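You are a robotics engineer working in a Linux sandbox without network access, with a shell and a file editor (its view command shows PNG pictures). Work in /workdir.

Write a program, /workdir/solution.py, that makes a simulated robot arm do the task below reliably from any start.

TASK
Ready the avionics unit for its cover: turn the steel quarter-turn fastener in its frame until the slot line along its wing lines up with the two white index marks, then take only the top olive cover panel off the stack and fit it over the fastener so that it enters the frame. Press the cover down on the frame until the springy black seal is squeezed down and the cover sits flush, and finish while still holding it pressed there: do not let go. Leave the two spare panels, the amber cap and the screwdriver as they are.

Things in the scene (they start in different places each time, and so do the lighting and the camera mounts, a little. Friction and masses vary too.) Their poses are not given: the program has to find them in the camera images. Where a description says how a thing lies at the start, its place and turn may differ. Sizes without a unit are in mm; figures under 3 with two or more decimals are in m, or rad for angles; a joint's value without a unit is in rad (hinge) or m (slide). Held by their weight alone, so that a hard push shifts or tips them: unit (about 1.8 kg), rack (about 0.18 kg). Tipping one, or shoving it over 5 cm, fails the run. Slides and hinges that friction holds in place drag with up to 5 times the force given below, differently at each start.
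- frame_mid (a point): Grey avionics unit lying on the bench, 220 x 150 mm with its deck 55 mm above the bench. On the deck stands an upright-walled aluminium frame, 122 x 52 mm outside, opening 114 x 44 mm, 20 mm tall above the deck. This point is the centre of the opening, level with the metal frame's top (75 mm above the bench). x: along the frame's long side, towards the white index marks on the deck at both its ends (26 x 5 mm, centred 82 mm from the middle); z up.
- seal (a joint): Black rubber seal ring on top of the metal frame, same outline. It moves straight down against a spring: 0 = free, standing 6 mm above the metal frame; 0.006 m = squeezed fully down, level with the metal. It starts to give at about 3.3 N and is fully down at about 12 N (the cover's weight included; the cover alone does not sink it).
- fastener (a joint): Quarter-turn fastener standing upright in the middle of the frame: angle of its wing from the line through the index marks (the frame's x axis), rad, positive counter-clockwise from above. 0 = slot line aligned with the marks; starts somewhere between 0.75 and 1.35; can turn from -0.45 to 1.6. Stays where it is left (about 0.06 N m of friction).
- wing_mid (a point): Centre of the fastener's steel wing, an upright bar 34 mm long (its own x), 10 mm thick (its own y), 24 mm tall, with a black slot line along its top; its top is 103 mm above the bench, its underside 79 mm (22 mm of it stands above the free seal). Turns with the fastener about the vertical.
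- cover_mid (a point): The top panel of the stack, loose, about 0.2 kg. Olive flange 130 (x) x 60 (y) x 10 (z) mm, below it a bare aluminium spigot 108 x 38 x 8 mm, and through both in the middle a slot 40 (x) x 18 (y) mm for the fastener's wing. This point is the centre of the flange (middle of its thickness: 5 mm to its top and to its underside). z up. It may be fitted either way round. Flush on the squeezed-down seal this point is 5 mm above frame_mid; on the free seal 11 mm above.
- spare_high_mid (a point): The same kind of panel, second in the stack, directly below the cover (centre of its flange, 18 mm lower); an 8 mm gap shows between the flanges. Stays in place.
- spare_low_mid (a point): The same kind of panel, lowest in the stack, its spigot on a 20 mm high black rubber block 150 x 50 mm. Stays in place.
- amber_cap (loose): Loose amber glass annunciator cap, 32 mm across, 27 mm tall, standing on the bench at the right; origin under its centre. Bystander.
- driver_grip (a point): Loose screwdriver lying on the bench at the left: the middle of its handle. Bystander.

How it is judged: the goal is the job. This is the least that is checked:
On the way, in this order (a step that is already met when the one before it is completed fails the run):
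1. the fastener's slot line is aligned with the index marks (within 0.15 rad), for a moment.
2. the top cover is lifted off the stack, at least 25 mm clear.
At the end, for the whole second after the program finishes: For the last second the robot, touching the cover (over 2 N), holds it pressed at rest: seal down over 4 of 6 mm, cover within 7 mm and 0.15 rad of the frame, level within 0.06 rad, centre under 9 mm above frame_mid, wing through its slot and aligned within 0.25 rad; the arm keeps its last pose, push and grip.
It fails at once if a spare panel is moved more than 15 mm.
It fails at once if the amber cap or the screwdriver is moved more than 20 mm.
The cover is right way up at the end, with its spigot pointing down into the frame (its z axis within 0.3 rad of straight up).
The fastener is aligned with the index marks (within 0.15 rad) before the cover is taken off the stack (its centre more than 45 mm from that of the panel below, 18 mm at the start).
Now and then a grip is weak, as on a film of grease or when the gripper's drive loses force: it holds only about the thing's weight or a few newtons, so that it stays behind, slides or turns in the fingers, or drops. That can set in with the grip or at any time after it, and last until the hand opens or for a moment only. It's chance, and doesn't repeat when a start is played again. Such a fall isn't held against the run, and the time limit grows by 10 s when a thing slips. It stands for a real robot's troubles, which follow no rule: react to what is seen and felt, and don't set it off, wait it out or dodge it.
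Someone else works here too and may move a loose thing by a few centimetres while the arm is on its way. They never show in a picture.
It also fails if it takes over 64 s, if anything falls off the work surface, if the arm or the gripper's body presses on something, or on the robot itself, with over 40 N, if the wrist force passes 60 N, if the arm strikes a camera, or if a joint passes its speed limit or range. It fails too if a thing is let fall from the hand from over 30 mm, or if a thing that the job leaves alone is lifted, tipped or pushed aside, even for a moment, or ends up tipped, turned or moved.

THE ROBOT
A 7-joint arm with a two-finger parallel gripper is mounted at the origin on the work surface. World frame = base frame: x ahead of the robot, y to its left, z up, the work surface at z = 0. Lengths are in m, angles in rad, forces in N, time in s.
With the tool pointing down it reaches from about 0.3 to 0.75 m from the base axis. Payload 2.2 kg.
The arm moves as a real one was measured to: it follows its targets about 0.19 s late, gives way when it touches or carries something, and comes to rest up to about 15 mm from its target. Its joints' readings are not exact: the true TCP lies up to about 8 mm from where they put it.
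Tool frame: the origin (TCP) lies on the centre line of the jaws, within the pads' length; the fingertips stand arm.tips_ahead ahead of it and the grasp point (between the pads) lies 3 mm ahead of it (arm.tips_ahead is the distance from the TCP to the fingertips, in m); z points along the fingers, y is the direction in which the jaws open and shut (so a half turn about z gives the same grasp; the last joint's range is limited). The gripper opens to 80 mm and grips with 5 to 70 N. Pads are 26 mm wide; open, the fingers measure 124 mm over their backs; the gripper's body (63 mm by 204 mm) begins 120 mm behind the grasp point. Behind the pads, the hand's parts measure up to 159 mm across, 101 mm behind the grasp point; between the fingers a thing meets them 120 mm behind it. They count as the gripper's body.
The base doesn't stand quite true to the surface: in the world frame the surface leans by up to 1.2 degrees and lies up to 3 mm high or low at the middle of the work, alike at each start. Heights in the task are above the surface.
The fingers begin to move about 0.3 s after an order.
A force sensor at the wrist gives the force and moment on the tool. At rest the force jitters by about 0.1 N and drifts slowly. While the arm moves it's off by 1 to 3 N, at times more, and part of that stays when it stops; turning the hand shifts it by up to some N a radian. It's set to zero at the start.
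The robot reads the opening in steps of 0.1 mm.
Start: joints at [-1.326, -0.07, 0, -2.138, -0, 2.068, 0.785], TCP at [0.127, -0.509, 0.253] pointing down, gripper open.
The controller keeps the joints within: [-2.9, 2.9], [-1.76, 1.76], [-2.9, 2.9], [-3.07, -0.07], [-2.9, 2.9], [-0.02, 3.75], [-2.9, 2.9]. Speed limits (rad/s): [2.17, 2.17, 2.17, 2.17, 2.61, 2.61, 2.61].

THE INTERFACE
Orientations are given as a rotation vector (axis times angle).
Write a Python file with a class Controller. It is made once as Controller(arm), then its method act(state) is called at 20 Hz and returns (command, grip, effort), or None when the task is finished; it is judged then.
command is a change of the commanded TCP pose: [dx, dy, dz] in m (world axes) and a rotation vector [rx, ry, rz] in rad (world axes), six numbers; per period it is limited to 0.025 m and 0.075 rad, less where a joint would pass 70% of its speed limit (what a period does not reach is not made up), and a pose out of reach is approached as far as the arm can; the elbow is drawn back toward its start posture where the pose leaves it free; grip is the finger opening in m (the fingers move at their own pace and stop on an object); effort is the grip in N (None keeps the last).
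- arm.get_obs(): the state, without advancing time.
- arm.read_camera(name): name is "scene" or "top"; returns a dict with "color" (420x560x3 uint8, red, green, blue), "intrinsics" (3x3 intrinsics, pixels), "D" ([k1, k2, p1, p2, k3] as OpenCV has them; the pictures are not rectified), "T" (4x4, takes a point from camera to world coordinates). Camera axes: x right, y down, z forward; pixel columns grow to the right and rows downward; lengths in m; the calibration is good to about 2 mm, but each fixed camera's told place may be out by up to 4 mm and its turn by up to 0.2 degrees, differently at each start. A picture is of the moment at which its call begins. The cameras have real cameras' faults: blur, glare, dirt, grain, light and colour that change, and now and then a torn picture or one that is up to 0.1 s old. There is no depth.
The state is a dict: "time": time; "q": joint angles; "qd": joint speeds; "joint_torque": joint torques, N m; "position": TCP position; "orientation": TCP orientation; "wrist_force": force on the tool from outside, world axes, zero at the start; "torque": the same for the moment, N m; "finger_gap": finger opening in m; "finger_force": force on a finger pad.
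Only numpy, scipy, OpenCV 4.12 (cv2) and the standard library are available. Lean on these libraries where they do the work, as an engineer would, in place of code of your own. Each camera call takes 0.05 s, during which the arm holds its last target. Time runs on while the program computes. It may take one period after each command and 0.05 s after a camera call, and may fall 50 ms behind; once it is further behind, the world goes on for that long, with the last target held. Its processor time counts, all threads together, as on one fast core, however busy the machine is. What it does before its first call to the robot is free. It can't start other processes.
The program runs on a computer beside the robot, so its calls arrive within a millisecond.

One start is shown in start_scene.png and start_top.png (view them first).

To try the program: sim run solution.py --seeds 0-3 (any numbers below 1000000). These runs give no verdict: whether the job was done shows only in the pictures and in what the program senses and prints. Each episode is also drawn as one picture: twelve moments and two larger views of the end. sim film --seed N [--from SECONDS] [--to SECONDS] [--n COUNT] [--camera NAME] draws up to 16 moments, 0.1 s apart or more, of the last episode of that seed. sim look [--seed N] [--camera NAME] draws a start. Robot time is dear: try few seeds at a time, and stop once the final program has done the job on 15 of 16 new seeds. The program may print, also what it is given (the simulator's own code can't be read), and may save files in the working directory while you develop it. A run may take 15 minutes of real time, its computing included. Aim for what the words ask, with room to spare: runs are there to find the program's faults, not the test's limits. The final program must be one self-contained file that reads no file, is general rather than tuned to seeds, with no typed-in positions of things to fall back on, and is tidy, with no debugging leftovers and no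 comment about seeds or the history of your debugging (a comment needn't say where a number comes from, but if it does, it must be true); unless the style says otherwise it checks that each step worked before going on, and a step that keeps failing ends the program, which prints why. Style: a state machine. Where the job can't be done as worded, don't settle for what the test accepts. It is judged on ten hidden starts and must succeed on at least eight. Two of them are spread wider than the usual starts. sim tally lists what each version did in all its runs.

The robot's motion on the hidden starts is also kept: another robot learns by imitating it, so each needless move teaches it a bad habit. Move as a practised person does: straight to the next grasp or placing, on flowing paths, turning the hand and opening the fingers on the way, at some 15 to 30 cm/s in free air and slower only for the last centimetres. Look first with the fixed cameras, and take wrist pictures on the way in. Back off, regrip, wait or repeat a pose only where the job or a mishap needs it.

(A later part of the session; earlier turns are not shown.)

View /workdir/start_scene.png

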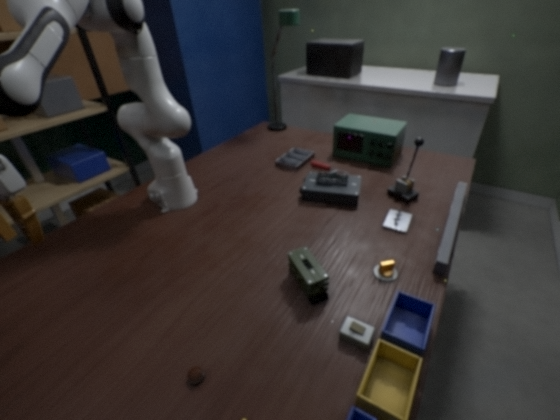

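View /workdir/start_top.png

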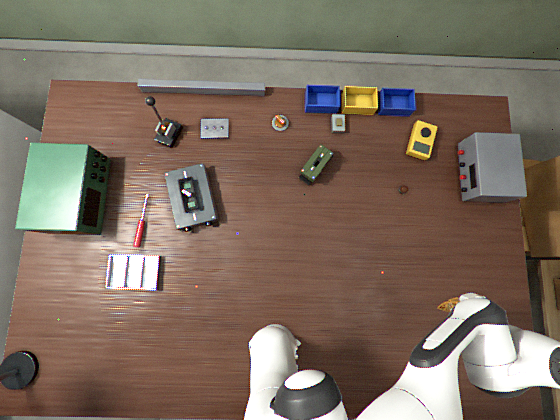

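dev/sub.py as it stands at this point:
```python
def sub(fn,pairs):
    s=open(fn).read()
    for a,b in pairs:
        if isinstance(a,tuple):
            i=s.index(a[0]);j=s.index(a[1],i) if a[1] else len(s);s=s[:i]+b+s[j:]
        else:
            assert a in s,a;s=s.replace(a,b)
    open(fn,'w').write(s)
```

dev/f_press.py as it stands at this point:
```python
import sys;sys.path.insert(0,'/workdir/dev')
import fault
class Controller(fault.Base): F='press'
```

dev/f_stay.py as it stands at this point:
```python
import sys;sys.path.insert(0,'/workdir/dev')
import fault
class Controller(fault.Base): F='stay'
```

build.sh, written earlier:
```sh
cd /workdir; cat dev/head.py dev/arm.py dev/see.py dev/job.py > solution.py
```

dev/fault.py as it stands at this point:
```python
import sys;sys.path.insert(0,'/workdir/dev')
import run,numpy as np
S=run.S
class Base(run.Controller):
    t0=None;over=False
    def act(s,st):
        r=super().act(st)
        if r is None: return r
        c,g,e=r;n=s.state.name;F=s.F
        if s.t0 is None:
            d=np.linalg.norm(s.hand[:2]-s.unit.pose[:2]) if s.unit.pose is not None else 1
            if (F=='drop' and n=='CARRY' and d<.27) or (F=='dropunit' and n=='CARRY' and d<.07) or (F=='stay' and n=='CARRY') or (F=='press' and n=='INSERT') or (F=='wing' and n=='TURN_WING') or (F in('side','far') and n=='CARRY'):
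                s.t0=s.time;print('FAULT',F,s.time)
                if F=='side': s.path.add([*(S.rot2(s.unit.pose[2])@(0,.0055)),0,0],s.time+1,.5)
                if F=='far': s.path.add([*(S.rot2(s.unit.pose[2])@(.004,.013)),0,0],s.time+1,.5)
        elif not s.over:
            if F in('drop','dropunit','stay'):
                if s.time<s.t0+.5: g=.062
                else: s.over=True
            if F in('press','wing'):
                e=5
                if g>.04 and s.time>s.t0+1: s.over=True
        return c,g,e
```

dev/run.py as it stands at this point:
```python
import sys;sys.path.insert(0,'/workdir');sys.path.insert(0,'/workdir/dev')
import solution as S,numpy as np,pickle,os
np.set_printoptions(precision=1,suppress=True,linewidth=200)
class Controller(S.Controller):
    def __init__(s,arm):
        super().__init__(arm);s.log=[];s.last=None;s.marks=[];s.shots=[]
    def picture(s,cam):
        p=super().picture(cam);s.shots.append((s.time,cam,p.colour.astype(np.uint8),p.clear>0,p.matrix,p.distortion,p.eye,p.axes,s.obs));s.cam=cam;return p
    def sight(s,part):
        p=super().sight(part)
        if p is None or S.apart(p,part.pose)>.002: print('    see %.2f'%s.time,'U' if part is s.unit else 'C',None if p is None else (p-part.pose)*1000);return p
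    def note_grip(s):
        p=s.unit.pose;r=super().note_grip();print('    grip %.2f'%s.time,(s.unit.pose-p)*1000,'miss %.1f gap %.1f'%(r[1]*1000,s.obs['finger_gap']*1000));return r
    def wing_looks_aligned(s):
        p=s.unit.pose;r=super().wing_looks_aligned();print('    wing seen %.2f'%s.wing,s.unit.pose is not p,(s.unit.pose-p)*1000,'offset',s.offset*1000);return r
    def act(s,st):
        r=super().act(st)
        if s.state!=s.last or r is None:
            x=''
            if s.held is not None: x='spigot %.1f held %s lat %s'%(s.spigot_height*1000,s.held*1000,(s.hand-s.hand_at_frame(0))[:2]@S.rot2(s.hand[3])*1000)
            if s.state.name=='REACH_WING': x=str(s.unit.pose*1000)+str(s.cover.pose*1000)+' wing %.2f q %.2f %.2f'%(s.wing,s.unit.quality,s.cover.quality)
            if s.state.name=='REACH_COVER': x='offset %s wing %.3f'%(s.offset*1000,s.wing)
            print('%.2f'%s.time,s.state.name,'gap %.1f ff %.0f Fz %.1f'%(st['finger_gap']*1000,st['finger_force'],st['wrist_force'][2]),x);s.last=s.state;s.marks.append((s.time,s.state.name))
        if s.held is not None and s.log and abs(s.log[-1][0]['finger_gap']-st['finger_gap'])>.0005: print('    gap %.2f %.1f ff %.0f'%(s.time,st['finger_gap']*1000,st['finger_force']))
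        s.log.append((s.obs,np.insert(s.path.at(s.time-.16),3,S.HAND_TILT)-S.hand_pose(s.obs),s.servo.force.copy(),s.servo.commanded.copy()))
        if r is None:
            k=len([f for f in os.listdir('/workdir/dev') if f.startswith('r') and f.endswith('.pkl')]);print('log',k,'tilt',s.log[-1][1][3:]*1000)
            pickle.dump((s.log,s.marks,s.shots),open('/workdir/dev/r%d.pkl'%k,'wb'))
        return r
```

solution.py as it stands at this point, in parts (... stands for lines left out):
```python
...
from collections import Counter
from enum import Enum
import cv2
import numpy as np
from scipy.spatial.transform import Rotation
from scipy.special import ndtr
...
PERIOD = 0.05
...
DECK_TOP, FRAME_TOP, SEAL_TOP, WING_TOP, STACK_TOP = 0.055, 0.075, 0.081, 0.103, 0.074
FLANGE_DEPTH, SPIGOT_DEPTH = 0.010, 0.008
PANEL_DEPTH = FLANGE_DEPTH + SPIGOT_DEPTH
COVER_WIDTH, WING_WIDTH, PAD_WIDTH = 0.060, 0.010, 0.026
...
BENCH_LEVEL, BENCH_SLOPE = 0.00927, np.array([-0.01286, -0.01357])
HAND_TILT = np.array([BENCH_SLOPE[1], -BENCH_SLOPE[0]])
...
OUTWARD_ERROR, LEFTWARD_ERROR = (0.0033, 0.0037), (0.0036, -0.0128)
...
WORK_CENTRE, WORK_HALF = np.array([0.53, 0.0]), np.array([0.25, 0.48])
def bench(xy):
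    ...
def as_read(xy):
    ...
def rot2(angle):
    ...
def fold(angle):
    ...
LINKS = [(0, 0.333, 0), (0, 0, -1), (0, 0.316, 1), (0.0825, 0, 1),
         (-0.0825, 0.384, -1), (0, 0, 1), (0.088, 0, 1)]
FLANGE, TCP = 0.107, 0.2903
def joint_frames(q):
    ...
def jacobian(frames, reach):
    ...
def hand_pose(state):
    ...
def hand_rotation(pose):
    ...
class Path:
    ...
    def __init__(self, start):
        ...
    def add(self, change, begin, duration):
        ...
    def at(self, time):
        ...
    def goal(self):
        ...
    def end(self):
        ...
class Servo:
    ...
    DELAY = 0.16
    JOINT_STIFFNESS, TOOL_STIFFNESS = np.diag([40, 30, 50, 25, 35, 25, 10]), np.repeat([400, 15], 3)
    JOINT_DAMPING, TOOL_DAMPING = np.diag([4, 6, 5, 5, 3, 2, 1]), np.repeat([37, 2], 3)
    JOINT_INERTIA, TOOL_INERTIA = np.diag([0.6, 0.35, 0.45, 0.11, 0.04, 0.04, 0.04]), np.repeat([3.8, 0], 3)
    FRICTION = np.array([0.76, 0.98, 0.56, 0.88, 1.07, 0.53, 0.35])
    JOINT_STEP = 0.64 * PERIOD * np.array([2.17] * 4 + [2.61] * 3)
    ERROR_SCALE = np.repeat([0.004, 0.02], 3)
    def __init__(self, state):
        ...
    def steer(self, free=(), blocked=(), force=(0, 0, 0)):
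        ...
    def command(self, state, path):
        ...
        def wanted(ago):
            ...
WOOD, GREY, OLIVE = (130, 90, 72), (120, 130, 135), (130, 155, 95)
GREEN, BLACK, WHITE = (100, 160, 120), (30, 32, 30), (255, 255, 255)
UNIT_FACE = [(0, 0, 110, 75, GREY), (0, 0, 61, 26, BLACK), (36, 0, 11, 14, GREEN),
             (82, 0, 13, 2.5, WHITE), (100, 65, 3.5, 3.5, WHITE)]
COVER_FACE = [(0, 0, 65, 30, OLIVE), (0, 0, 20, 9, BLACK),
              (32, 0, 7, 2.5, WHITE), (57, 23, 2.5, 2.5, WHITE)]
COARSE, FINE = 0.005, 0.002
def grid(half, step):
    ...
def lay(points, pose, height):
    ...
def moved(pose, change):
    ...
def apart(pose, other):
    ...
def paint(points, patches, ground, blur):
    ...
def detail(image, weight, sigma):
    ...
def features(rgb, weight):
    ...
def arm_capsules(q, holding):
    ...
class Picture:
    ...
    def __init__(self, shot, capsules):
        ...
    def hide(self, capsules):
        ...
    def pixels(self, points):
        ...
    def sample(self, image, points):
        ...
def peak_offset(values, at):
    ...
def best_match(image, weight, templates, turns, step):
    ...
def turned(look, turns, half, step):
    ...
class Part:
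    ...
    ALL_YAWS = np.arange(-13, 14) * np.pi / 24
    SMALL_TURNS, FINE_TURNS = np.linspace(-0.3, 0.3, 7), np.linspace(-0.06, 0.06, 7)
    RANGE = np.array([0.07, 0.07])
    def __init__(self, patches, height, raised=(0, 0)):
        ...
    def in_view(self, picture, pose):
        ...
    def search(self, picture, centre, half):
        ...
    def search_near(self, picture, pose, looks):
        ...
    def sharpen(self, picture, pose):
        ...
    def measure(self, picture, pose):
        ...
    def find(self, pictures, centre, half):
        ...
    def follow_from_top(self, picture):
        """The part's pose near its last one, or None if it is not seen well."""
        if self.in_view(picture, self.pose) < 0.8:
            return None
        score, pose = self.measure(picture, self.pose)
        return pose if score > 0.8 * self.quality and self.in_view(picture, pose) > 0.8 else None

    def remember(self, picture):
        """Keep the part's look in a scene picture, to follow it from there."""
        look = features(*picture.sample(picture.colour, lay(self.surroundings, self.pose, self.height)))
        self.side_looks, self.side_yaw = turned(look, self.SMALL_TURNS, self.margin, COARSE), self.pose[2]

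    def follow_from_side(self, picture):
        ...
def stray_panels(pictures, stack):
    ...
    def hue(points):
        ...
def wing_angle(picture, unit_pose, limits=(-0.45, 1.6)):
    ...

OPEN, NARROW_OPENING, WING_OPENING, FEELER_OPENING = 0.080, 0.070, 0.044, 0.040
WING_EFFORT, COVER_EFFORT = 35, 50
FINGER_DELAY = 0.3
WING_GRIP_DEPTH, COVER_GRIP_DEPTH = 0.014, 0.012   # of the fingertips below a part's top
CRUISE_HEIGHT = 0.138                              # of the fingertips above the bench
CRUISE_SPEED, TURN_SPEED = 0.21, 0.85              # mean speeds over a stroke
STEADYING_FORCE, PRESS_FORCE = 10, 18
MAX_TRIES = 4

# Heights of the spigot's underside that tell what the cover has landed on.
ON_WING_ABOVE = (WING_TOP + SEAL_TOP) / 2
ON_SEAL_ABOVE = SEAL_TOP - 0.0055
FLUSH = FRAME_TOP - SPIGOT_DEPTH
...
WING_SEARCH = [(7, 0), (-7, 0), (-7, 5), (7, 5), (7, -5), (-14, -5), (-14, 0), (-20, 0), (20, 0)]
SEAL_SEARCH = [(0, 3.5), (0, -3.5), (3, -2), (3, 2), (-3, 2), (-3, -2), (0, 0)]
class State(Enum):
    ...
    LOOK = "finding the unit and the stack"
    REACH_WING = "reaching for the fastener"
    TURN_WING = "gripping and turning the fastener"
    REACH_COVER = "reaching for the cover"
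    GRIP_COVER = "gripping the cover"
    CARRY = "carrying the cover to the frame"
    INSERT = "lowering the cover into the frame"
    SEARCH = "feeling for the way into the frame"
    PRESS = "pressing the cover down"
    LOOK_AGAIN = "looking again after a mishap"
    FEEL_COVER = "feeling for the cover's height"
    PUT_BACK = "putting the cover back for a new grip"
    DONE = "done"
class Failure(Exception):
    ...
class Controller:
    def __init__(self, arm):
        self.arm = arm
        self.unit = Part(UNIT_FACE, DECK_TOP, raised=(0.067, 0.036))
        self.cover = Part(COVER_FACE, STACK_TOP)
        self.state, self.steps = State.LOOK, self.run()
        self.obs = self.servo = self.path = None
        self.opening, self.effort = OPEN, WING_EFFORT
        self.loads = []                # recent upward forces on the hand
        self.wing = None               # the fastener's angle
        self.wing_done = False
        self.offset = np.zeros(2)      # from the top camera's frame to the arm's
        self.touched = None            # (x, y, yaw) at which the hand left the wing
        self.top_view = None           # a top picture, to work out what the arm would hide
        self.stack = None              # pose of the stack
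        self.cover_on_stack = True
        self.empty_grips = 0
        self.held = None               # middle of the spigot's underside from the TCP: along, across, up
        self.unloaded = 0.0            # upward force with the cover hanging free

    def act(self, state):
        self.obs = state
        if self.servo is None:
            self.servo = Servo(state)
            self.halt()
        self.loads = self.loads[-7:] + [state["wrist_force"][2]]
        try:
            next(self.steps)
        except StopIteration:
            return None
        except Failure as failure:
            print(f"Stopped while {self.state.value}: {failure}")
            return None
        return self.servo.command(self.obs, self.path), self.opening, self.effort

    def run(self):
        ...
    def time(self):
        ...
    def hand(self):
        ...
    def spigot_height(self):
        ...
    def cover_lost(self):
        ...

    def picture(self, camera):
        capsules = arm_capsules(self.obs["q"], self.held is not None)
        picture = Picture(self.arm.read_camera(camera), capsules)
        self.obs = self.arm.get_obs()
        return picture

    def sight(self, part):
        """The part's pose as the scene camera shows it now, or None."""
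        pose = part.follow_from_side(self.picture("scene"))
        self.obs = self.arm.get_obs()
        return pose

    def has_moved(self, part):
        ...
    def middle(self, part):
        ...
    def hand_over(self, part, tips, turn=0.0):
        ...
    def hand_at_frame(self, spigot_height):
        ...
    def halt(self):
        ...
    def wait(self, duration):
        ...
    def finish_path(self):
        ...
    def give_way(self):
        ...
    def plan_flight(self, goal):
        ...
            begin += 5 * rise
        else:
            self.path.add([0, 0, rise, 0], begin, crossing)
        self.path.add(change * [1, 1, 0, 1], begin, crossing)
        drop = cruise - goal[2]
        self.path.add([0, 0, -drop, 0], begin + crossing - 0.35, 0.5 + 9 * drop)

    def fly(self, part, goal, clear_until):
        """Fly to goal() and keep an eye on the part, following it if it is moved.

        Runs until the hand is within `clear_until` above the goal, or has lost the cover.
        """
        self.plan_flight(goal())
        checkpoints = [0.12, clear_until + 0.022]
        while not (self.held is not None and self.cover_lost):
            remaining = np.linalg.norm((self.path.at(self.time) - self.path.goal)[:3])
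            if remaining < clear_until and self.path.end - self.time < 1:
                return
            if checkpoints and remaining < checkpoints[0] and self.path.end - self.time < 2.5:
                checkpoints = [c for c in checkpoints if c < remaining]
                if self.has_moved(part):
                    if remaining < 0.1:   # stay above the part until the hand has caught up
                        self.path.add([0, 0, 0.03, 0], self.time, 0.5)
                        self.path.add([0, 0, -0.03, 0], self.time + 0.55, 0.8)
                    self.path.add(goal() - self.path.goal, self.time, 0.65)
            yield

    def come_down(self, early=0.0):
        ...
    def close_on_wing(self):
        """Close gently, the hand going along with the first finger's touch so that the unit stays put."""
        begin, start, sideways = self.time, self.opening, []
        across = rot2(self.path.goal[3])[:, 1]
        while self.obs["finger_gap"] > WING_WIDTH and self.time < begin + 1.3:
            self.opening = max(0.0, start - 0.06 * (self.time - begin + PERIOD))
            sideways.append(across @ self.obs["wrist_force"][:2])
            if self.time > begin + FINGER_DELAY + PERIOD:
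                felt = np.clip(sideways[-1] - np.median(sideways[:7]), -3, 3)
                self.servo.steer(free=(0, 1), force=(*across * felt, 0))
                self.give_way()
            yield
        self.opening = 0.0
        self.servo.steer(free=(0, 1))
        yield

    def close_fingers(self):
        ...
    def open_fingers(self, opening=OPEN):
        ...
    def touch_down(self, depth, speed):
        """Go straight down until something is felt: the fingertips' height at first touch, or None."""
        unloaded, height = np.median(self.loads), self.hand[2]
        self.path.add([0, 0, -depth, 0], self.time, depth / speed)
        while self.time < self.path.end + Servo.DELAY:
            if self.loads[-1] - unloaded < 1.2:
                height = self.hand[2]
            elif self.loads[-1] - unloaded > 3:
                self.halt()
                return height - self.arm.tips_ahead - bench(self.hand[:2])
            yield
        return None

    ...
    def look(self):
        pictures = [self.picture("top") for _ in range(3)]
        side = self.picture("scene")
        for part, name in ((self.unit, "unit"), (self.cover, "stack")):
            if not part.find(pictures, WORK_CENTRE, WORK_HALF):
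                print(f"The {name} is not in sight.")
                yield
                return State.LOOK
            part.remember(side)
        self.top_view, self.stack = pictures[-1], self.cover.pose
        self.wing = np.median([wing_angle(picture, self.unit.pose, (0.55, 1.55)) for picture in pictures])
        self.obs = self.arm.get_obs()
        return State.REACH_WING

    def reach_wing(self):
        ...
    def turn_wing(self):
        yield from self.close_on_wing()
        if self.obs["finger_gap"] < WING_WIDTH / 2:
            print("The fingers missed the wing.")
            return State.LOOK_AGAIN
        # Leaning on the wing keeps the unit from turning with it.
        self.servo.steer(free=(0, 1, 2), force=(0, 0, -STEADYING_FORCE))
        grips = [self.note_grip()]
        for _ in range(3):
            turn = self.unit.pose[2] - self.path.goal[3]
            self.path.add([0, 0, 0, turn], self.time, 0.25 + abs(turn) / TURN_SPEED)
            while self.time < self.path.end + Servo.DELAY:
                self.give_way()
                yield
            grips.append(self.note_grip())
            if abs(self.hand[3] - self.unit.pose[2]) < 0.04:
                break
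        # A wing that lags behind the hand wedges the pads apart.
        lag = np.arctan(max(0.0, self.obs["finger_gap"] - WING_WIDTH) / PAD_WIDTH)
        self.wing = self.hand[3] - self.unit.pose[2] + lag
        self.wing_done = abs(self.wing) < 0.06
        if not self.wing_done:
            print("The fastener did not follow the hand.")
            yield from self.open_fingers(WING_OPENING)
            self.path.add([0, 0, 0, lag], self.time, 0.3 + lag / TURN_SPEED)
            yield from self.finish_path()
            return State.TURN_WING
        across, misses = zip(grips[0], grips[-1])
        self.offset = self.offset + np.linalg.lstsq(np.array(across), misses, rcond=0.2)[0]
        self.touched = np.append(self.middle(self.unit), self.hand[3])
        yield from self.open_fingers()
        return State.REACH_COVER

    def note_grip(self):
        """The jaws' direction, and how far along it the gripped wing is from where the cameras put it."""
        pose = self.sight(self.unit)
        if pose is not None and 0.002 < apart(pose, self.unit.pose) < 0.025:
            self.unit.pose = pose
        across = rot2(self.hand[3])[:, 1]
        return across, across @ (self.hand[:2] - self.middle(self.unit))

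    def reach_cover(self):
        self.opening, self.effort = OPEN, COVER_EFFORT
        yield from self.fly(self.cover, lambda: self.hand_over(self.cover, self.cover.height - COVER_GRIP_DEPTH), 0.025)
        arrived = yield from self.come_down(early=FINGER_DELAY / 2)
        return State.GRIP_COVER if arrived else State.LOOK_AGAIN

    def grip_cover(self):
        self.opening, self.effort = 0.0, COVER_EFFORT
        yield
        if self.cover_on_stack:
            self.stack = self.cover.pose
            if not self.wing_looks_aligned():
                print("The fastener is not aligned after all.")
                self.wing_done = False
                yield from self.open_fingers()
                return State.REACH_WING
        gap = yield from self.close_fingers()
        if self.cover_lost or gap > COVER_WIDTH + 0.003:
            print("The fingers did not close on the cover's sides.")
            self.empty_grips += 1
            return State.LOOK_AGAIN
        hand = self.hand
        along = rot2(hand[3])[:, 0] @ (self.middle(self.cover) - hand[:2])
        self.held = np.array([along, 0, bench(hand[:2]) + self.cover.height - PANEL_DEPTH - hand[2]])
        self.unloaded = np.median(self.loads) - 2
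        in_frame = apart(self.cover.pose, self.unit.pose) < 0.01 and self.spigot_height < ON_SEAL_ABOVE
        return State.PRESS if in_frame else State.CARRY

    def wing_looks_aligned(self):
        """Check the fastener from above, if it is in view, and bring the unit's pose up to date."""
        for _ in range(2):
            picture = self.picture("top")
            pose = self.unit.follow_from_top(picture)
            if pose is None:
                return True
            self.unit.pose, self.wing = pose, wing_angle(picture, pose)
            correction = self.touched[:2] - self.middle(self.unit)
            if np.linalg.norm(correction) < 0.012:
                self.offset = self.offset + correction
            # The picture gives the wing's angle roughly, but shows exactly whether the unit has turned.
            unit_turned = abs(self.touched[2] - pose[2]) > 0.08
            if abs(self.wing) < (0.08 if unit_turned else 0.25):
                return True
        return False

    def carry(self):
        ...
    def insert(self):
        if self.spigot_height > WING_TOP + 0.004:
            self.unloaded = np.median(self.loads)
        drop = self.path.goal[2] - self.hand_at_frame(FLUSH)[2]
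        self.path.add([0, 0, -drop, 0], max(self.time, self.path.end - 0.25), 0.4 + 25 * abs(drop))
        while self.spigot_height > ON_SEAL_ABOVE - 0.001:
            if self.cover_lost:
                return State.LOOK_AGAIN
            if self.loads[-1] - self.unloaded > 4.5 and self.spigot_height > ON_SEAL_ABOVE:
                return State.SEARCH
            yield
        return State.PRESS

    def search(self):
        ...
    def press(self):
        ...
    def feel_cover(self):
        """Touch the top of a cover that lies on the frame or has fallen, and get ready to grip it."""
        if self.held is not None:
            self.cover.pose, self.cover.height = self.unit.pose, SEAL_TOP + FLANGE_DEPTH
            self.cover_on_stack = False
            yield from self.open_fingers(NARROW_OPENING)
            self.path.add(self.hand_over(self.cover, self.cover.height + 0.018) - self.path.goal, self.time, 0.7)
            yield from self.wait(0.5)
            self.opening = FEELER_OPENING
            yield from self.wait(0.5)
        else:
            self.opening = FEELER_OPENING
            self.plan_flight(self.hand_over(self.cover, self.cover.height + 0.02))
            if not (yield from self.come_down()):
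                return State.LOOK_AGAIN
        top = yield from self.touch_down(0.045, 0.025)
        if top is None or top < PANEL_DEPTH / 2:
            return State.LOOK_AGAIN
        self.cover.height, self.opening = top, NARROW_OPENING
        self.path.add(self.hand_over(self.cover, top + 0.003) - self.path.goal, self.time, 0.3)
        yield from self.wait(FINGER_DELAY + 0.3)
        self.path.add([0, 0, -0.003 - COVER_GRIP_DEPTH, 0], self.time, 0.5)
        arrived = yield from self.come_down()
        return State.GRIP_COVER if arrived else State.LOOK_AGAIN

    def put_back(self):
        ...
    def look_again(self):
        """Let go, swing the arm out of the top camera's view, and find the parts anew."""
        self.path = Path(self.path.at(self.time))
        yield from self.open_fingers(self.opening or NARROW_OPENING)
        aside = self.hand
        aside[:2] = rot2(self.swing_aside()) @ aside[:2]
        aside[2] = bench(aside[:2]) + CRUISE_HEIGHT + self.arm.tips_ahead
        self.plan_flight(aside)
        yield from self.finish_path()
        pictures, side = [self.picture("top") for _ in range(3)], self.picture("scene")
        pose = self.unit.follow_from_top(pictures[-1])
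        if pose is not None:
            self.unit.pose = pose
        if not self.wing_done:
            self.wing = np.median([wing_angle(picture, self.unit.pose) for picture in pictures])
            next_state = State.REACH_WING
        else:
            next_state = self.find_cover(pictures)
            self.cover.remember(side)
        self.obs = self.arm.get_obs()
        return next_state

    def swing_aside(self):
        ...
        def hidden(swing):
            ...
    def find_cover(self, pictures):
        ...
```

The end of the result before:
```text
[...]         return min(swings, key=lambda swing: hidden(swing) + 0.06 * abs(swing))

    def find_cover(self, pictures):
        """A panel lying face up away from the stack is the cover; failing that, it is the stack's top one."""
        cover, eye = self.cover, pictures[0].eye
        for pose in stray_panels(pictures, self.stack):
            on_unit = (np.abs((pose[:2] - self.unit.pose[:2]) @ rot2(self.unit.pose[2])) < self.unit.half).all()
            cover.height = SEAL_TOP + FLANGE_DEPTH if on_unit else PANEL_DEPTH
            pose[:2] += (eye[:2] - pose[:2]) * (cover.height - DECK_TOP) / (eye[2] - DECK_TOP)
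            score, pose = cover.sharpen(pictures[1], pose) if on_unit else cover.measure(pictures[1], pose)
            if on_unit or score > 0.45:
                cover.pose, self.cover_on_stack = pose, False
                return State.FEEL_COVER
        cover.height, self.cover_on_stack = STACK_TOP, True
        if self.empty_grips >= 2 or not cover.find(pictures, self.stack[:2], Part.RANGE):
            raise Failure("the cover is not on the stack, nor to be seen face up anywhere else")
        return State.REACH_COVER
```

```bash
cd /workdir; python3 - <<'E'
import sys;sys.path.insert(0,'dev')
from sub import sub
sub('dev/see.py',[(('    def remember','        self.side_looks, self'),'''    def remember(self, pictures):
        """Keep the part's look in some scene pictures, to follow it from there."""
        points = lay(self.surroundings, self.pose, self.height)
        colours, weights = zip(*(picture.sample(picture.colour, points) for picture in pictures))
        look = features(np.median(colours, 0), weights[0])
''')])
sub('dev/job.py',[
('''        pictures = [self.picture("top") for _ in range(3)]
        side = self.picture("scene")
''','''        pictures, side = self.survey()
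'''),
('''[self.picture("top") for _ in range(3)], self.picture("scene")''','self.survey()'),
('    def sight(','''    def survey(self):
        """Three pictures from the top camera and three from the scene camera."""
        return [[self.picture(camera) for _ in range(3)] for camera in ("top", "scene")]

    def sight('''),
('''        self.opening = 0.0
        self.servo.steer(free=(0, 1))
        yield
''','''        self.servo.steer(free=(0, 1))
        return (yield from self.close_fingers())
'''),
('''that the unit stays put."""''','''that the unit stays put.

        Returns the gap.
        """'''),
('''        yield from self.close_on_wing()
        if self.obs["finger_gap"] < WING_WIDTH / 2:''','''        gap = yield from self.close_on_wing()
        if gap < WING_WIDTH / 3:'''),
(('        if not self.wing_done:\n            print','    def note_grip'),'''        if self.wing_done:
            across, misses = zip(grips[0], grips[-1])
            self.offset = self.offset + np.linalg.lstsq(np.array(across), misses, rcond=0.2)[0]
            self.touched = np.append(self.middle(self.unit), self.hand[3])
        yield from self.leave_frame()
        if self.wing_done:
            yield from self.open_fingers()
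            return State.REACH_COVER
        print("The fastener did not follow the hand.")
        yield from self.open_fingers(WING_OPENING)
        self.path.add([0, 0, 0, lag], self.time, 0.3 + lag / TURN_SPEED)
        yield from self.finish_path()
        return State.TURN_WING

    def leave_frame(self):
        """If the fingers have slid down the wing, ease them and raise them before they open wide."""
        sunk = self.path.goal[2] - self.hand[2]
        if sunk > 0.004:
            self.path.start[2] -= sunk
            yield from self.open_fingers(self.obs["finger_gap"] + 0.01)
            self.path.add([0, 0, sunk, 0], self.time, 0.4)
            yield from self.finish_path()

'''),
(('    def reach_cover','        gap = yield from self.close_fingers()\n        if self.cover_lost'),'''    def reach_cover(self):
        self.opening, cover = OPEN, self.cover
        yield from self.fly(cover, lambda: self.hand_over(cover, cover.height - COVER_GRIP_DEPTH), 0.025)
        arrived = yield from self.come_down(early=0.8 * FINGER_DELAY)
        return State.GRIP_COVER if arrived else State.LOOK_AGAIN

    def grip_cover(self):
        if self.cover_on_stack:
            self.stack = self.cover.pose
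            self.wing_done = self.wing_looks_aligned()
            if not self.wing_done:
                print("The fastener is not aligned after all.")
                return State.LOOK_AGAIN
        self.effort = COVER_EFFORT
'''),
('''            self.unit.pose, self.wing = pose, wing_angle(picture, pose)
''','''            self.unit.pose, self.wing = pose, wing_angle(picture, pose)
            self.obs = self.arm.get_obs()
'''),
('''        self.unloaded = np.median(self.loads) - 2
''','''        self.unloaded = np.median(self.loads) - COVER_WEIGHT
'''),('''            return State.LOOK_AGAIN
        hand = self.hand''','''            return State.LOOK_AGAIN
        self.empty_grips, hand = 0, self.hand'''),
('STEADYING_FORCE, PRESS_FORCE = 10, 18','STEADYING_FORCE, PRESS_FORCE, COVER_WEIGHT = 10, 18, 2'),
('''Runs until the hand is within `clear_until` above the goal, or has lost the cover.''','''Runs until the hand is within `handover` of the goal, or has lost the cover.'''),('clear_until','handover'),
('        self.empty_grips = 0\n','        self.empty_grips = 0           # grips in a row that missed the cover\n'),
])
sub('dev/fault.py',[("            if F in('press'","""            if F=='quickdrop': pass
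            if F in('press'""")])
E
sh dev/build.sh; awk 'length>120' solution.py; python3 -m pyflakes solution.py 2>/dev/null; for p in wing:4 drop:11; do sim run dev/f_${p%:*}.py --seeds ${p#*:} | grep -v -e printed -e ' run$' ; done
```

```text
seed 4: ran (21.79 s, 0.34 s of it while the program computed)
  peaks (forces smoothed over 0.04 s; joint_speed as a share of its limit): {'wrist_N': 19.39, 'joint_speed': 0.43}
    0.64 REACH_WING gap 80.5 ff 0 Fz 0.0 [ 507.7  165.3 -423. ][ 624.8 -198.7   14.6] wing 1.27 q 0.81 0.84
    5.19 TURN_WING gap 44.0 ff 0 Fz -0.5 
    FAULT wing 5.1917
        see 6.59 U [-2.2 -0.4  7.1]
        grip 6.59 [-2.2 -0.4  7.1] miss -2.9 gap 9.5
        grip 8.54 [0. 0. 0.] miss 3.3 gap 12.1
    The fastener did not follow the hand.
        grip 10.69 [0. 0. 0.] miss 3.6 gap 7.7
        grip 11.29 [0. 0. 0.] miss 3.6 gap 7.7
    11.69 REACH_COVER gap 13.9 ff 0 Fz -0.0 offset [1.3 3.3] wing 0.006
        see 14.24 C [-0.7 -1.3 31.4]
        wing seen 0.03 True [ 2.1  0.3 -6.4] offset [-0.8  3. ]
    14.89 GRIP_COVER gap 80.0 ff 0 Fz -0.1 
    15.54 CARRY gap 57.2 ff 50 Fz 1.3 spigot 56.0 held [ -2.8   0.  -27.8] lat [ 109.9 -369.1]
        see 17.29 U None
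    18.09 INSERT gap 57.2 ff 50 Fz -1.0 spigot 125.3 held [ -2.8   0.  -27.8] lat [ 0.8 -5.3]
    19.34 PRESS gap 57.2 ff 50 Fz 2.1 spigot 73.3 held [ -2.8   0.  -27.8] lat [-0.  -0.1]
    The cover is fitted and held pressed.
    20.49 DONE gap 57.2 ff 50 Fz 19.6 spigot 67.1 held [ -2.8   0.  -27.8] lat [-0.6 -0.5]
    log 28 tilt [ 1.2 -1.4  0.1]
seed 4 drawn, picture: /workdir/pics/film_54_4.png
seed 11: ran (45.48 s, 0.38 s of it while the program computed)
  peaks (forces smoothed over 0.04 s; joint_speed as a share of its limit): {'wrist_N': 17.7, 'joint_speed': 0.39}
    0.62 REACH_WING gap 80.5 ff 0 Fz 0.0 [ 552.9  216.1 -471.1][ 520.3 -261.5 -839.7] wing 0.85 q 0.80 0.87
    5.52 TURN_WING gap 44.0 ff 0 Fz -0.3 
        grip 6.62 [0. 0. 0.] miss -1.2 gap 7.7
        grip 8.12 [0. 0. 0.] miss 2.4 gap 7.7
    8.52 REACH_COVER gap 13.9 ff 0 Fz -0.1 offset [4.5 0.5] wing 0.001
        wing seen 0.06 True [-0. -0.  0.] offset [4.5 0.5]
    12.17 GRIP_COVER gap 80.0 ff 0 Fz 0.6 
    12.82 CARRY gap 57.2 ff 50 Fz 1.2 spigot 56.0 held [ -0.2   0.  -27.6] lat [ 334.3 -348.1]
    FAULT drop 14.5167
        gap 14.97 59.5 ff 3
        gap 15.37 59.9 ff 0
        gap 15.47 55.8 ff 0
    The cover slipped out of the fingers.
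        see 15.87 C [  7.9 -12.6 -21.2]
    15.87 LOOK_AGAIN gap 16.3 ff 0 Fz 0.2 
    18.27 FEEL_COVER gap 80.0 ff 0 Fz 0.6 
    Something is in the way of the fingers.
    23.27 LOOK_AGAIN gap 70.0 ff 3 Fz 5.2 
    26.23 FEEL_COVER gap 70.0 ff 0 Fz 0.5 
    Something is in the way of the fingers.
    31.32 LOOK_AGAIN gap 70.0 ff 3 Fz 5.6 
    34.33 FEEL_COVER gap 70.0 ff 0 Fz 0.6 
    39.67 GRIP_COVER gap 70.0 ff 3 Fz 4.4 
    40.23 CARRY gap 57.2 ff 52 Fz 3.7 spigot 1.3 held [  1.9   0.  -28. ] lat [  28.2 -124.6]
        see 41.12 U [  3.5   6.4 -13.5]
        see 41.17 U [ 1.7  1.4 -0.1]
        see 41.58 U [-2.9 -0.3 29. ]
    41.83 INSERT gap 57.2 ff 50 Fz -2.1 spigot 123.4 held [  1.9   0.  -28. ] lat [-2.4 -3. ]
    43.08 PRESS gap 57.2 ff 50 Fz 1.8 spigot 74.0 held [  1.9   0.  -28. ] lat [-0.1  0.7]
    The cover is fitted and held pressed.
    44.17 DONE gap 57.2 ff 50 Fz 17.8 spigot 68.1 held [  1.9   0.  -28. ] lat [-0.6  0.3]
    log 29 tilt [ 0.  -2.1 -0.7]
seed 11 drawn, picture: /workdir/pics/film_55_11.png
```

```bash
cd /workdir; sim run solution.py --seeds 100-107 | grep -v printed
```

```text
seed 100: ran (26.79 s, 0.54 s of it while the program computed)
  peaks (forces smoothed over 0.04 s; joint_speed as a share of its limit): {'wrist_N': 19.79, 'joint_speed': 0.47}
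    The cover slipped out of the fingers.
    The cover is fitted and held pressed.
seed 101: ran (18.29 s, 0.44 s of it while the program computed)
  peaks (forces smoothed over 0.04 s; joint_speed as a share of its limit): {'wrist_N': 18.58, 'joint_speed': 0.4}
    The cover is fitted and held pressed.
seed 102: ran (32.1 s, 0.35 s of it while the program computed)
  peaks (forces smoothed over 0.04 s; joint_speed as a share of its limit): {'wrist_N': 15.58, 'joint_speed': 0.4}; upsets: ['unit was moved 26 mm at 3.7 s']
    The cover is not firmly flush; gripping it anew.
    The cover is fitted and held pressed.
seed 103: ran (25.06 s, 0.16 s of it while the program computed)
  peaks (forces smoothed over 0.04 s; joint_speed as a share of its limit): {'wrist_N': 16.2, 'joint_speed': 0.4}; upsets: ['unit was moved 18 mm at 2.2 s']
    The cover is fitted and held pressed.
seed 104: ran (18.16 s, 0.31 s of it while the program computed)
  peaks (forces smoothed over 0.04 s; joint_speed as a share of its limit): {'wrist_N': 18.38, 'joint_speed': 0.38}
    The cover is fitted and held pressed.
seed 105: ran (20.65 s, 0.3 s of it while the program computed)
  peaks (forces smoothed over 0.04 s; joint_speed as a share of its limit): {'wrist_N': 19.2, 'joint_speed': 0.4}; upsets: ['unit was moved 29 mm at 3.9 s']
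    The cover is fitted and held pressed.
seed 106: ran (16.72 s, 0.28 s of it while the program computed)
  peaks (forces smoothed over 0.04 s; joint_speed as a share of its limit): {'wrist_N': 18.71, 'joint_speed': 0.41}
    The cover is fitted and held pressed.
seed 107: ran (18.94 s, 0.29 s of it while the program computed)
  peaks (forces smoothed over 0.04 s; joint_speed as a share of its limit): {'wrist_N': 18.35, 'joint_speed': 0.42}
    The cover is fitted and held pressed.
seed 100 drawn, picture: /workdir/pics/film_63_100.png
seed 101 drawn, picture: /workdir/pics/film_63_101.png
seed 102 drawn, picture: /workdir/pics/film_63_102.png
seed 103 drawn, picture: /workdir/pics/film_63_103.png
seed 104 drawn, picture: /workdir/pics/film_63_104.png
seed 105 drawn, picture: /workdir/pics/film_63_105.png
seed 106 drawn, picture: /workdir/pics/film_63_106.png
seed 107 drawn, picture: /workdir/pics/film_63_107.png
8 run
```

```bash
cd /workdir; sim film --seed 102 --from 14 --to 32 --n 16 --camera scene; cp pics/$(ls -t pics | head -1) dev/f102.png;  sim film --seed 103 --from 12 --to 25 --n 16 --camera scene; cp pics/$(ls -t pics | head -1) dev/f103.png; sim run dev/run.py --seeds 102-103 | grep -v -e printed -e drawn
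```

View /workdir/dev/f102.png

View /workdir/dev/f103.png

```text
picture: /workdir/pics/part_1_102.png
picture: /workdir/pics/part_2_103.png
seed 102: ran (18.57 s, 0.27 s of it while the program computed)
  peaks (forces smoothed over 0.04 s; joint_speed as a share of its limit): {'wrist_N': 18.34, 'joint_speed': 0.4}; upsets: ['unit was moved 26 mm at 3.6 s']
    0.57 REACH_WING gap 80.5 ff 0 Fz 0.0 [ 601.2  188.5 -201.6][ 485.9 -182.1  476.1] wing 0.85 q 0.76 0.84
        see 3.97 U [-25.4   8.1   3.2]
        see 4.02 U [-25.1   8.3  -3.6]
    5.47 TURN_WING gap 44.0 ff 0 Fz -0.3 
        grip 6.57 [0. 0. 0.] miss -0.8 gap 7.7
        grip 8.07 [0. 0. 0.] miss -3.8 gap 7.7
    8.47 REACH_COVER gap 13.9 ff 0 Fz -0.5 offset [-3.1 -3.3] wing 0.001
        wing seen 0.03 True [ 0.8 -0.1  1.2] offset [-3.8 -3.2]
    11.72 GRIP_COVER gap 80.0 ff 0 Fz 0.2 
    12.37 CARRY gap 57.2 ff 50 Fz 1.1 spigot 56.0 held [ -1.5   0.  -27.7] lat [-257.7 -295.1]
    14.92 INSERT gap 57.2 ff 50 Fz -2.2 spigot 123.5 held [ -1.5   0.  -27.7] lat [-0.4 -3.6]
    16.17 PRESS gap 57.2 ff 50 Fz 0.6 spigot 73.7 held [ -1.5   0.  -27.7] lat [0.1 0.2]
    The cover is fitted and held pressed.
    17.27 DONE gap 57.2 ff 50 Fz 18.2 spigot 67.1 held [ -1.5   0.  -27.7] lat [-0.5 -0.1]
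    log 30 tilt [ 2.5 -1.3  1.1]
seed 103: ran (23.26 s, 0.36 s of it while the program computed)
  peaks (forces smoothed over 0.04 s; joint_speed as a share of its limit): {'wrist_N': 18.2, 'joint_speed': 0.4}; upsets: ['unit was moved 18 mm at 2.4 s']
    0.57 REACH_WING gap 80.5 ff 0 Fz 0.0 [ 438.4 -136.8  361.1][563.5 170.7 467.1] wing 0.79 q 0.75 0.89
        see 2.67 U [ -0.6 -17.6  -2.3]
        see 2.73 U [ -0.5 -17.6  -2.5]
    4.12 TURN_WING gap 44.0 ff 0 Fz 0.0 
        grip 5.22 [0. 0. 0.] miss -1.9 gap 7.6
        grip 6.62 [0. 0. 0.] miss -6.4 gap 7.6
    7.03 REACH_COVER gap 13.8 ff 0 Fz -0.3 offset [-1.2 -7.3] wing 0.001
        wing seen -0.03 True [-1.6  0.6  2.8] offset [ 0.4 -8. ]
    9.97 GRIP_COVER gap 80.0 ff 0 Fz -0.4 
    10.62 CARRY gap 57.2 ff 50 Fz -0.1 spigot 56.0 held [  0.8   0.  -27.2] lat [262.5 233.9]
        gap 10.72 56.2 ff 28
        gap 10.78 58.9 ff 6
        gap 10.97 58.6 ff 4
        gap 11.03 54.7 ff 1
    The cover slipped out of the fingers.
    11.43 LOOK_AGAIN gap 0.7 ff 0 Fz 1.8 
    13.96 REACH_COVER gap 80.0 ff 0 Fz -0.2 offset [ 0.4 -8. ] wing -0.030
        wing seen -0.03 True [ 0.1  0.  -0.5] offset [ 0.4 -8. ]
    16.41 GRIP_COVER gap 80.0 ff 0 Fz -0.4 
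    17.11 CARRY gap 54.6 ff 50 Fz 0.2 spigot 56.0 held [ -0.5   0.  -27.8] lat [264.4 231.8]
    19.56 INSERT gap 54.6 ff 50 Fz -1.4 spigot 124.7 held [ -0.5   0.  -27.8] lat [1.6 5.1]
    20.81 PRESS gap 54.6 ff 50 Fz -1.8 spigot 73.1 held [ -0.5   0.  -27.8] lat [0.3 0.3]
    The cover is fitted and held pressed.
    21.96 DONE gap 54.6 ff 50 Fz 17.3 spigot 65.7 held [ -0.5   0.  -27.8] lat [-0.1  0.7]
    log 31 tilt [ 0.3 -2.5 -1. ]
2 run
```

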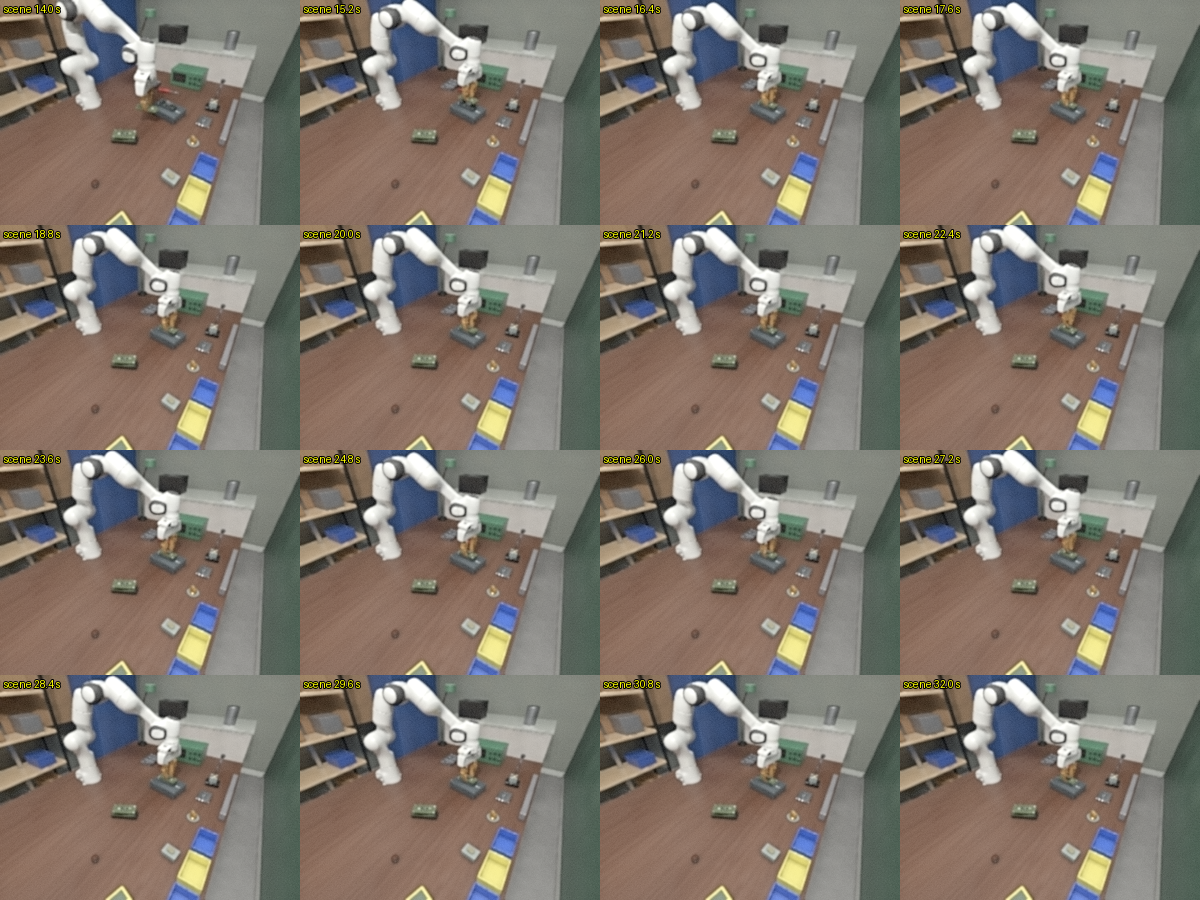

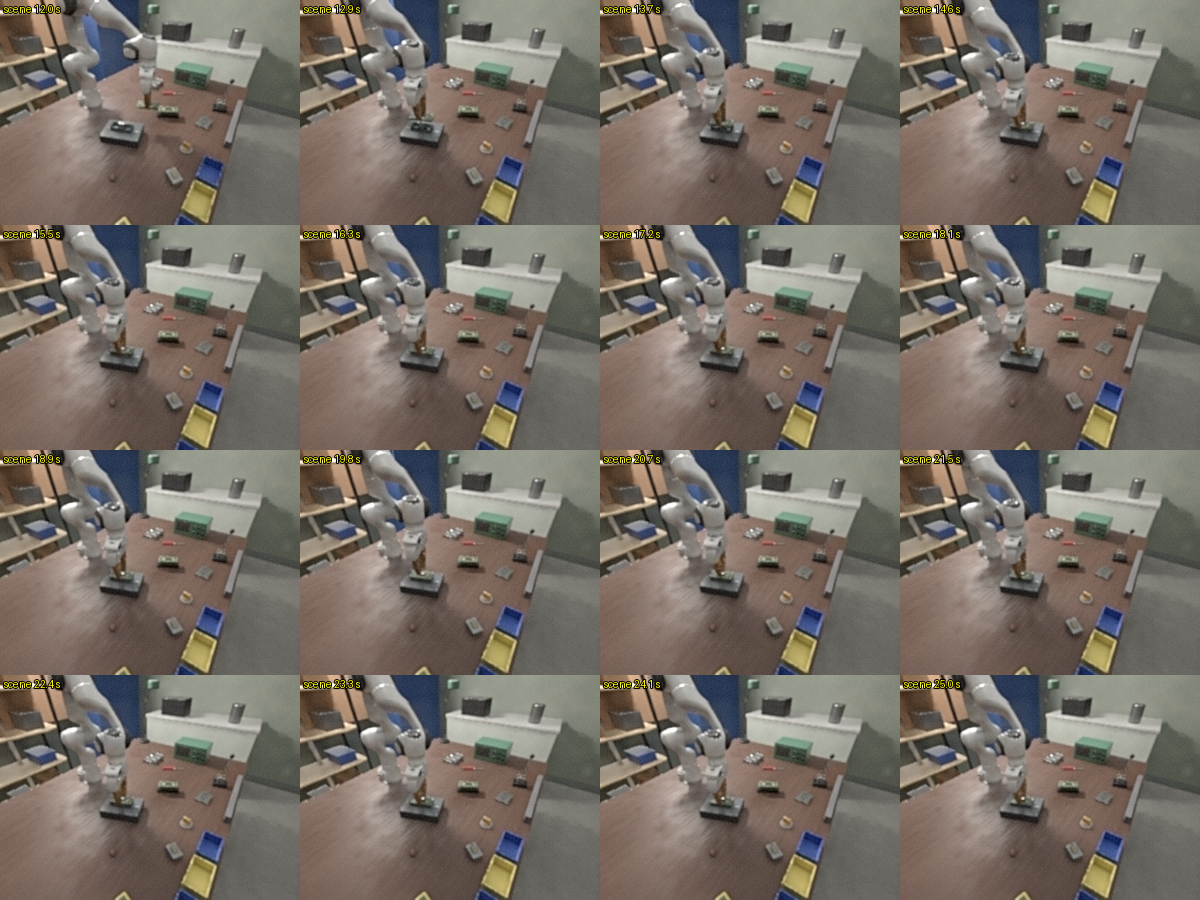

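```bash
cd /workdir; python3 - <<'E'
import sys;sys.path.insert(0,'dev')
from sub import sub
sub('dev/job.py',[
('''        try:
            next(self.steps)''','''        if self.held is not None:
            self.slipped |= state["finger_force"] < self.effort / 2 or abs(state["finger_gap"] - self.grip_gap) > 0.0015
        try:
            next(self.steps)'''),
('        self.unloaded = 0.0  ','''        self.grip_gap = None           # finger gap when the cover was gripped
        self.slipped = False           # whether that grip has faltered since
        self.unloaded = 0.0  '''),
('self.empty_grips, hand = 0, self.hand','self.empty_grips, self.grip_gap, self.slipped = 0, gap, False\n        hand = self.hand'),
('''                return State.SEARCH
''','''                if self.slipped and self.spigot_height < ON_WING_ABOVE:
                    print("The cover has shifted in the fingers; gripping it anew.")
                    self.halt()
                    return State.FEEL_COVER
                return State.SEARCH
'''),
('''                height = self.hand[2]
            elif''','''                sinking = jacobian(joint_frames(self.obs["q"]), TCP)[2] @ self.obs["qd"]
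                height = self.hand[2] + sinking * PERIOD / 2   # the touch comes within the next period
            elif'''),
])
sub('dev/run.py',[(");return p\n    def note",")\n        return p\n    def note")])
sub('dev/fault.py',[("if F=='quickdrop': pass","pass")])
E
sh dev/build.sh; awk 'length>120' solution.py; sim run dev/f_press.py --seeds 8 | grep -v -e printed -e ' run$' -e WING -e 'grip '; sim run dev/f_stay.py --seeds 103 | grep -v -e printed -e ' run$' -e WING -e 'grip '; python3 -c "
import cv2;cv2.imwrite('dev/z.png',cv2.imread('pics/film_63_100.png'))"
```

View /workdir/dev/z.png

```text
seed 8: ran (22.91 s, 0.26 s of it while the program computed)
  peaks (forces smoothed over 0.04 s; joint_speed as a share of its limit): {'wrist_N': 19.12, 'joint_speed': 0.39}; upsets: ['unit was moved 16 mm at 3.7 s']
        see 4.31 U [ 8.7 12.4 -2.5]
        see 4.36 U [ 8.6 12.3 -1.8]
    8.71 REACH_COVER gap 13.9 ff 0 Fz -0.4 offset [0.6 2.6] wing 0.001
        see 10.96 C [-1.8 -1.1 39.4]
        wing seen -0.00 True [1.1 0.6 0.4] offset [-0.5  2. ]
    11.56 GRIP_COVER gap 80.0 ff 0 Fz -0.0 
    12.21 CARRY gap 57.2 ff 50 Fz 0.7 spigot 56.0 held [ -1.5   0.  -27.6] lat [  99.1 -296.6]
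        see 13.66 U None
    14.41 INSERT gap 57.2 ff 50 Fz -2.3 spigot 124.7 held [ -1.5   0.  -27.6] lat [-2.2 -4.2]
    FAULT press 14.4083
        gap 14.51 59.2 ff 5
    15.66 PRESS gap 59.2 ff 5 Fz 0.7 spigot 73.2 held [ -1.5   0.  -27.6] lat [0.3 0. ]
    The cover is not firmly flush; gripping it anew.
    16.41 FEEL_COVER gap 59.2 ff 5 Fz 9.4 
    20.16 GRIP_COVER gap 70.0 ff 0 Fz -0.2 
    20.71 PRESS gap 57.2 ff 50 Fz -0.3 spigot 72.2 held [ -0.3   0.  -27.1] lat [ 0.  -0.2]
    The cover is fitted and held pressed.
    21.61 DONE gap 57.2 ff 50 Fz 15.0 spigot 65.6 held [ -0.3   0.  -27.1] lat [-0.5 -0.1]
    log 32 tilt [ 0.8 -1.7 -0. ]
seed 8 drawn, picture: /workdir/pics/film_66_8.png
seed 103: ran (20.23 s, 0.28 s of it while the program computed)
  peaks (forces smoothed over 0.04 s; joint_speed as a share of its limit): {'wrist_N': 17.54, 'joint_speed': 0.4}; upsets: ['unit was moved 18 mm at 2.4 s']
        see 2.68 U [ -0.6 -17.6  -2.3]
        see 2.73 U [ -0.5 -17.6  -2.3]
    7.03 REACH_COVER gap 13.8 ff 0 Fz -0.2 offset [-1.1 -7.4] wing 0.001
        wing seen -0.03 True [-1.5  0.6  2.1] offset [ 0.4 -8. ]
    9.98 GRIP_COVER gap 80.0 ff 0 Fz -0.3 
    10.63 CARRY gap 57.2 ff 50 Fz -0.2 spigot 56.0 held [  0.7   0.  -27.2] lat [262.4 234. ]
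    FAULT stay 10.6333
        gap 11.03 59.5 ff 3
        gap 11.08 61.2 ff 0
        gap 11.48 59.9 ff 0
        gap 11.53 55.8 ff 0
        gap 11.58 51.1 ff 0
    The cover slipped out of the fingers.
        see 12.03 C [ -1.3  -1.5 -23.7]
        see 12.08 C [ -1.2  -1.6 -18.2]
    12.08 REACH_COVER gap 18.5 ff 0 Fz 0.5 offset [ 0.4 -8. ] wing -0.030
        see 12.88 C [ -2.3  -2.2 -17.8]
        wing seen -0.03 True [-0.   0.   0.4] offset [ 0.4 -8. ]
    13.48 GRIP_COVER gap 80.0 ff 0 Fz -0.6 
    14.13 CARRY gap 57.2 ff 50 Fz 0.1 spigot 56.0 held [ -0.    0.  -27.5] lat [262.9 232.9]
    16.58 INSERT gap 57.2 ff 50 Fz -2.0 spigot 124.9 held [ -0.    0.  -27.5] lat [1.6 5. ]
    17.83 PRESS gap 57.2 ff 50 Fz -2.0 spigot 73.1 held [ -0.    0.  -27.5] lat [0.3 0.2]
    The cover is fitted and held pressed.
    18.93 DONE gap 57.2 ff 50 Fz 17.4 spigot 66.1 held [ -0.    0.  -27.5] lat [-0.1  0.5]
    log 33 tilt [ 0.4 -2.6 -0.7]
seed 103 drawn, picture: /workdir/pics/film_67_103.png
```

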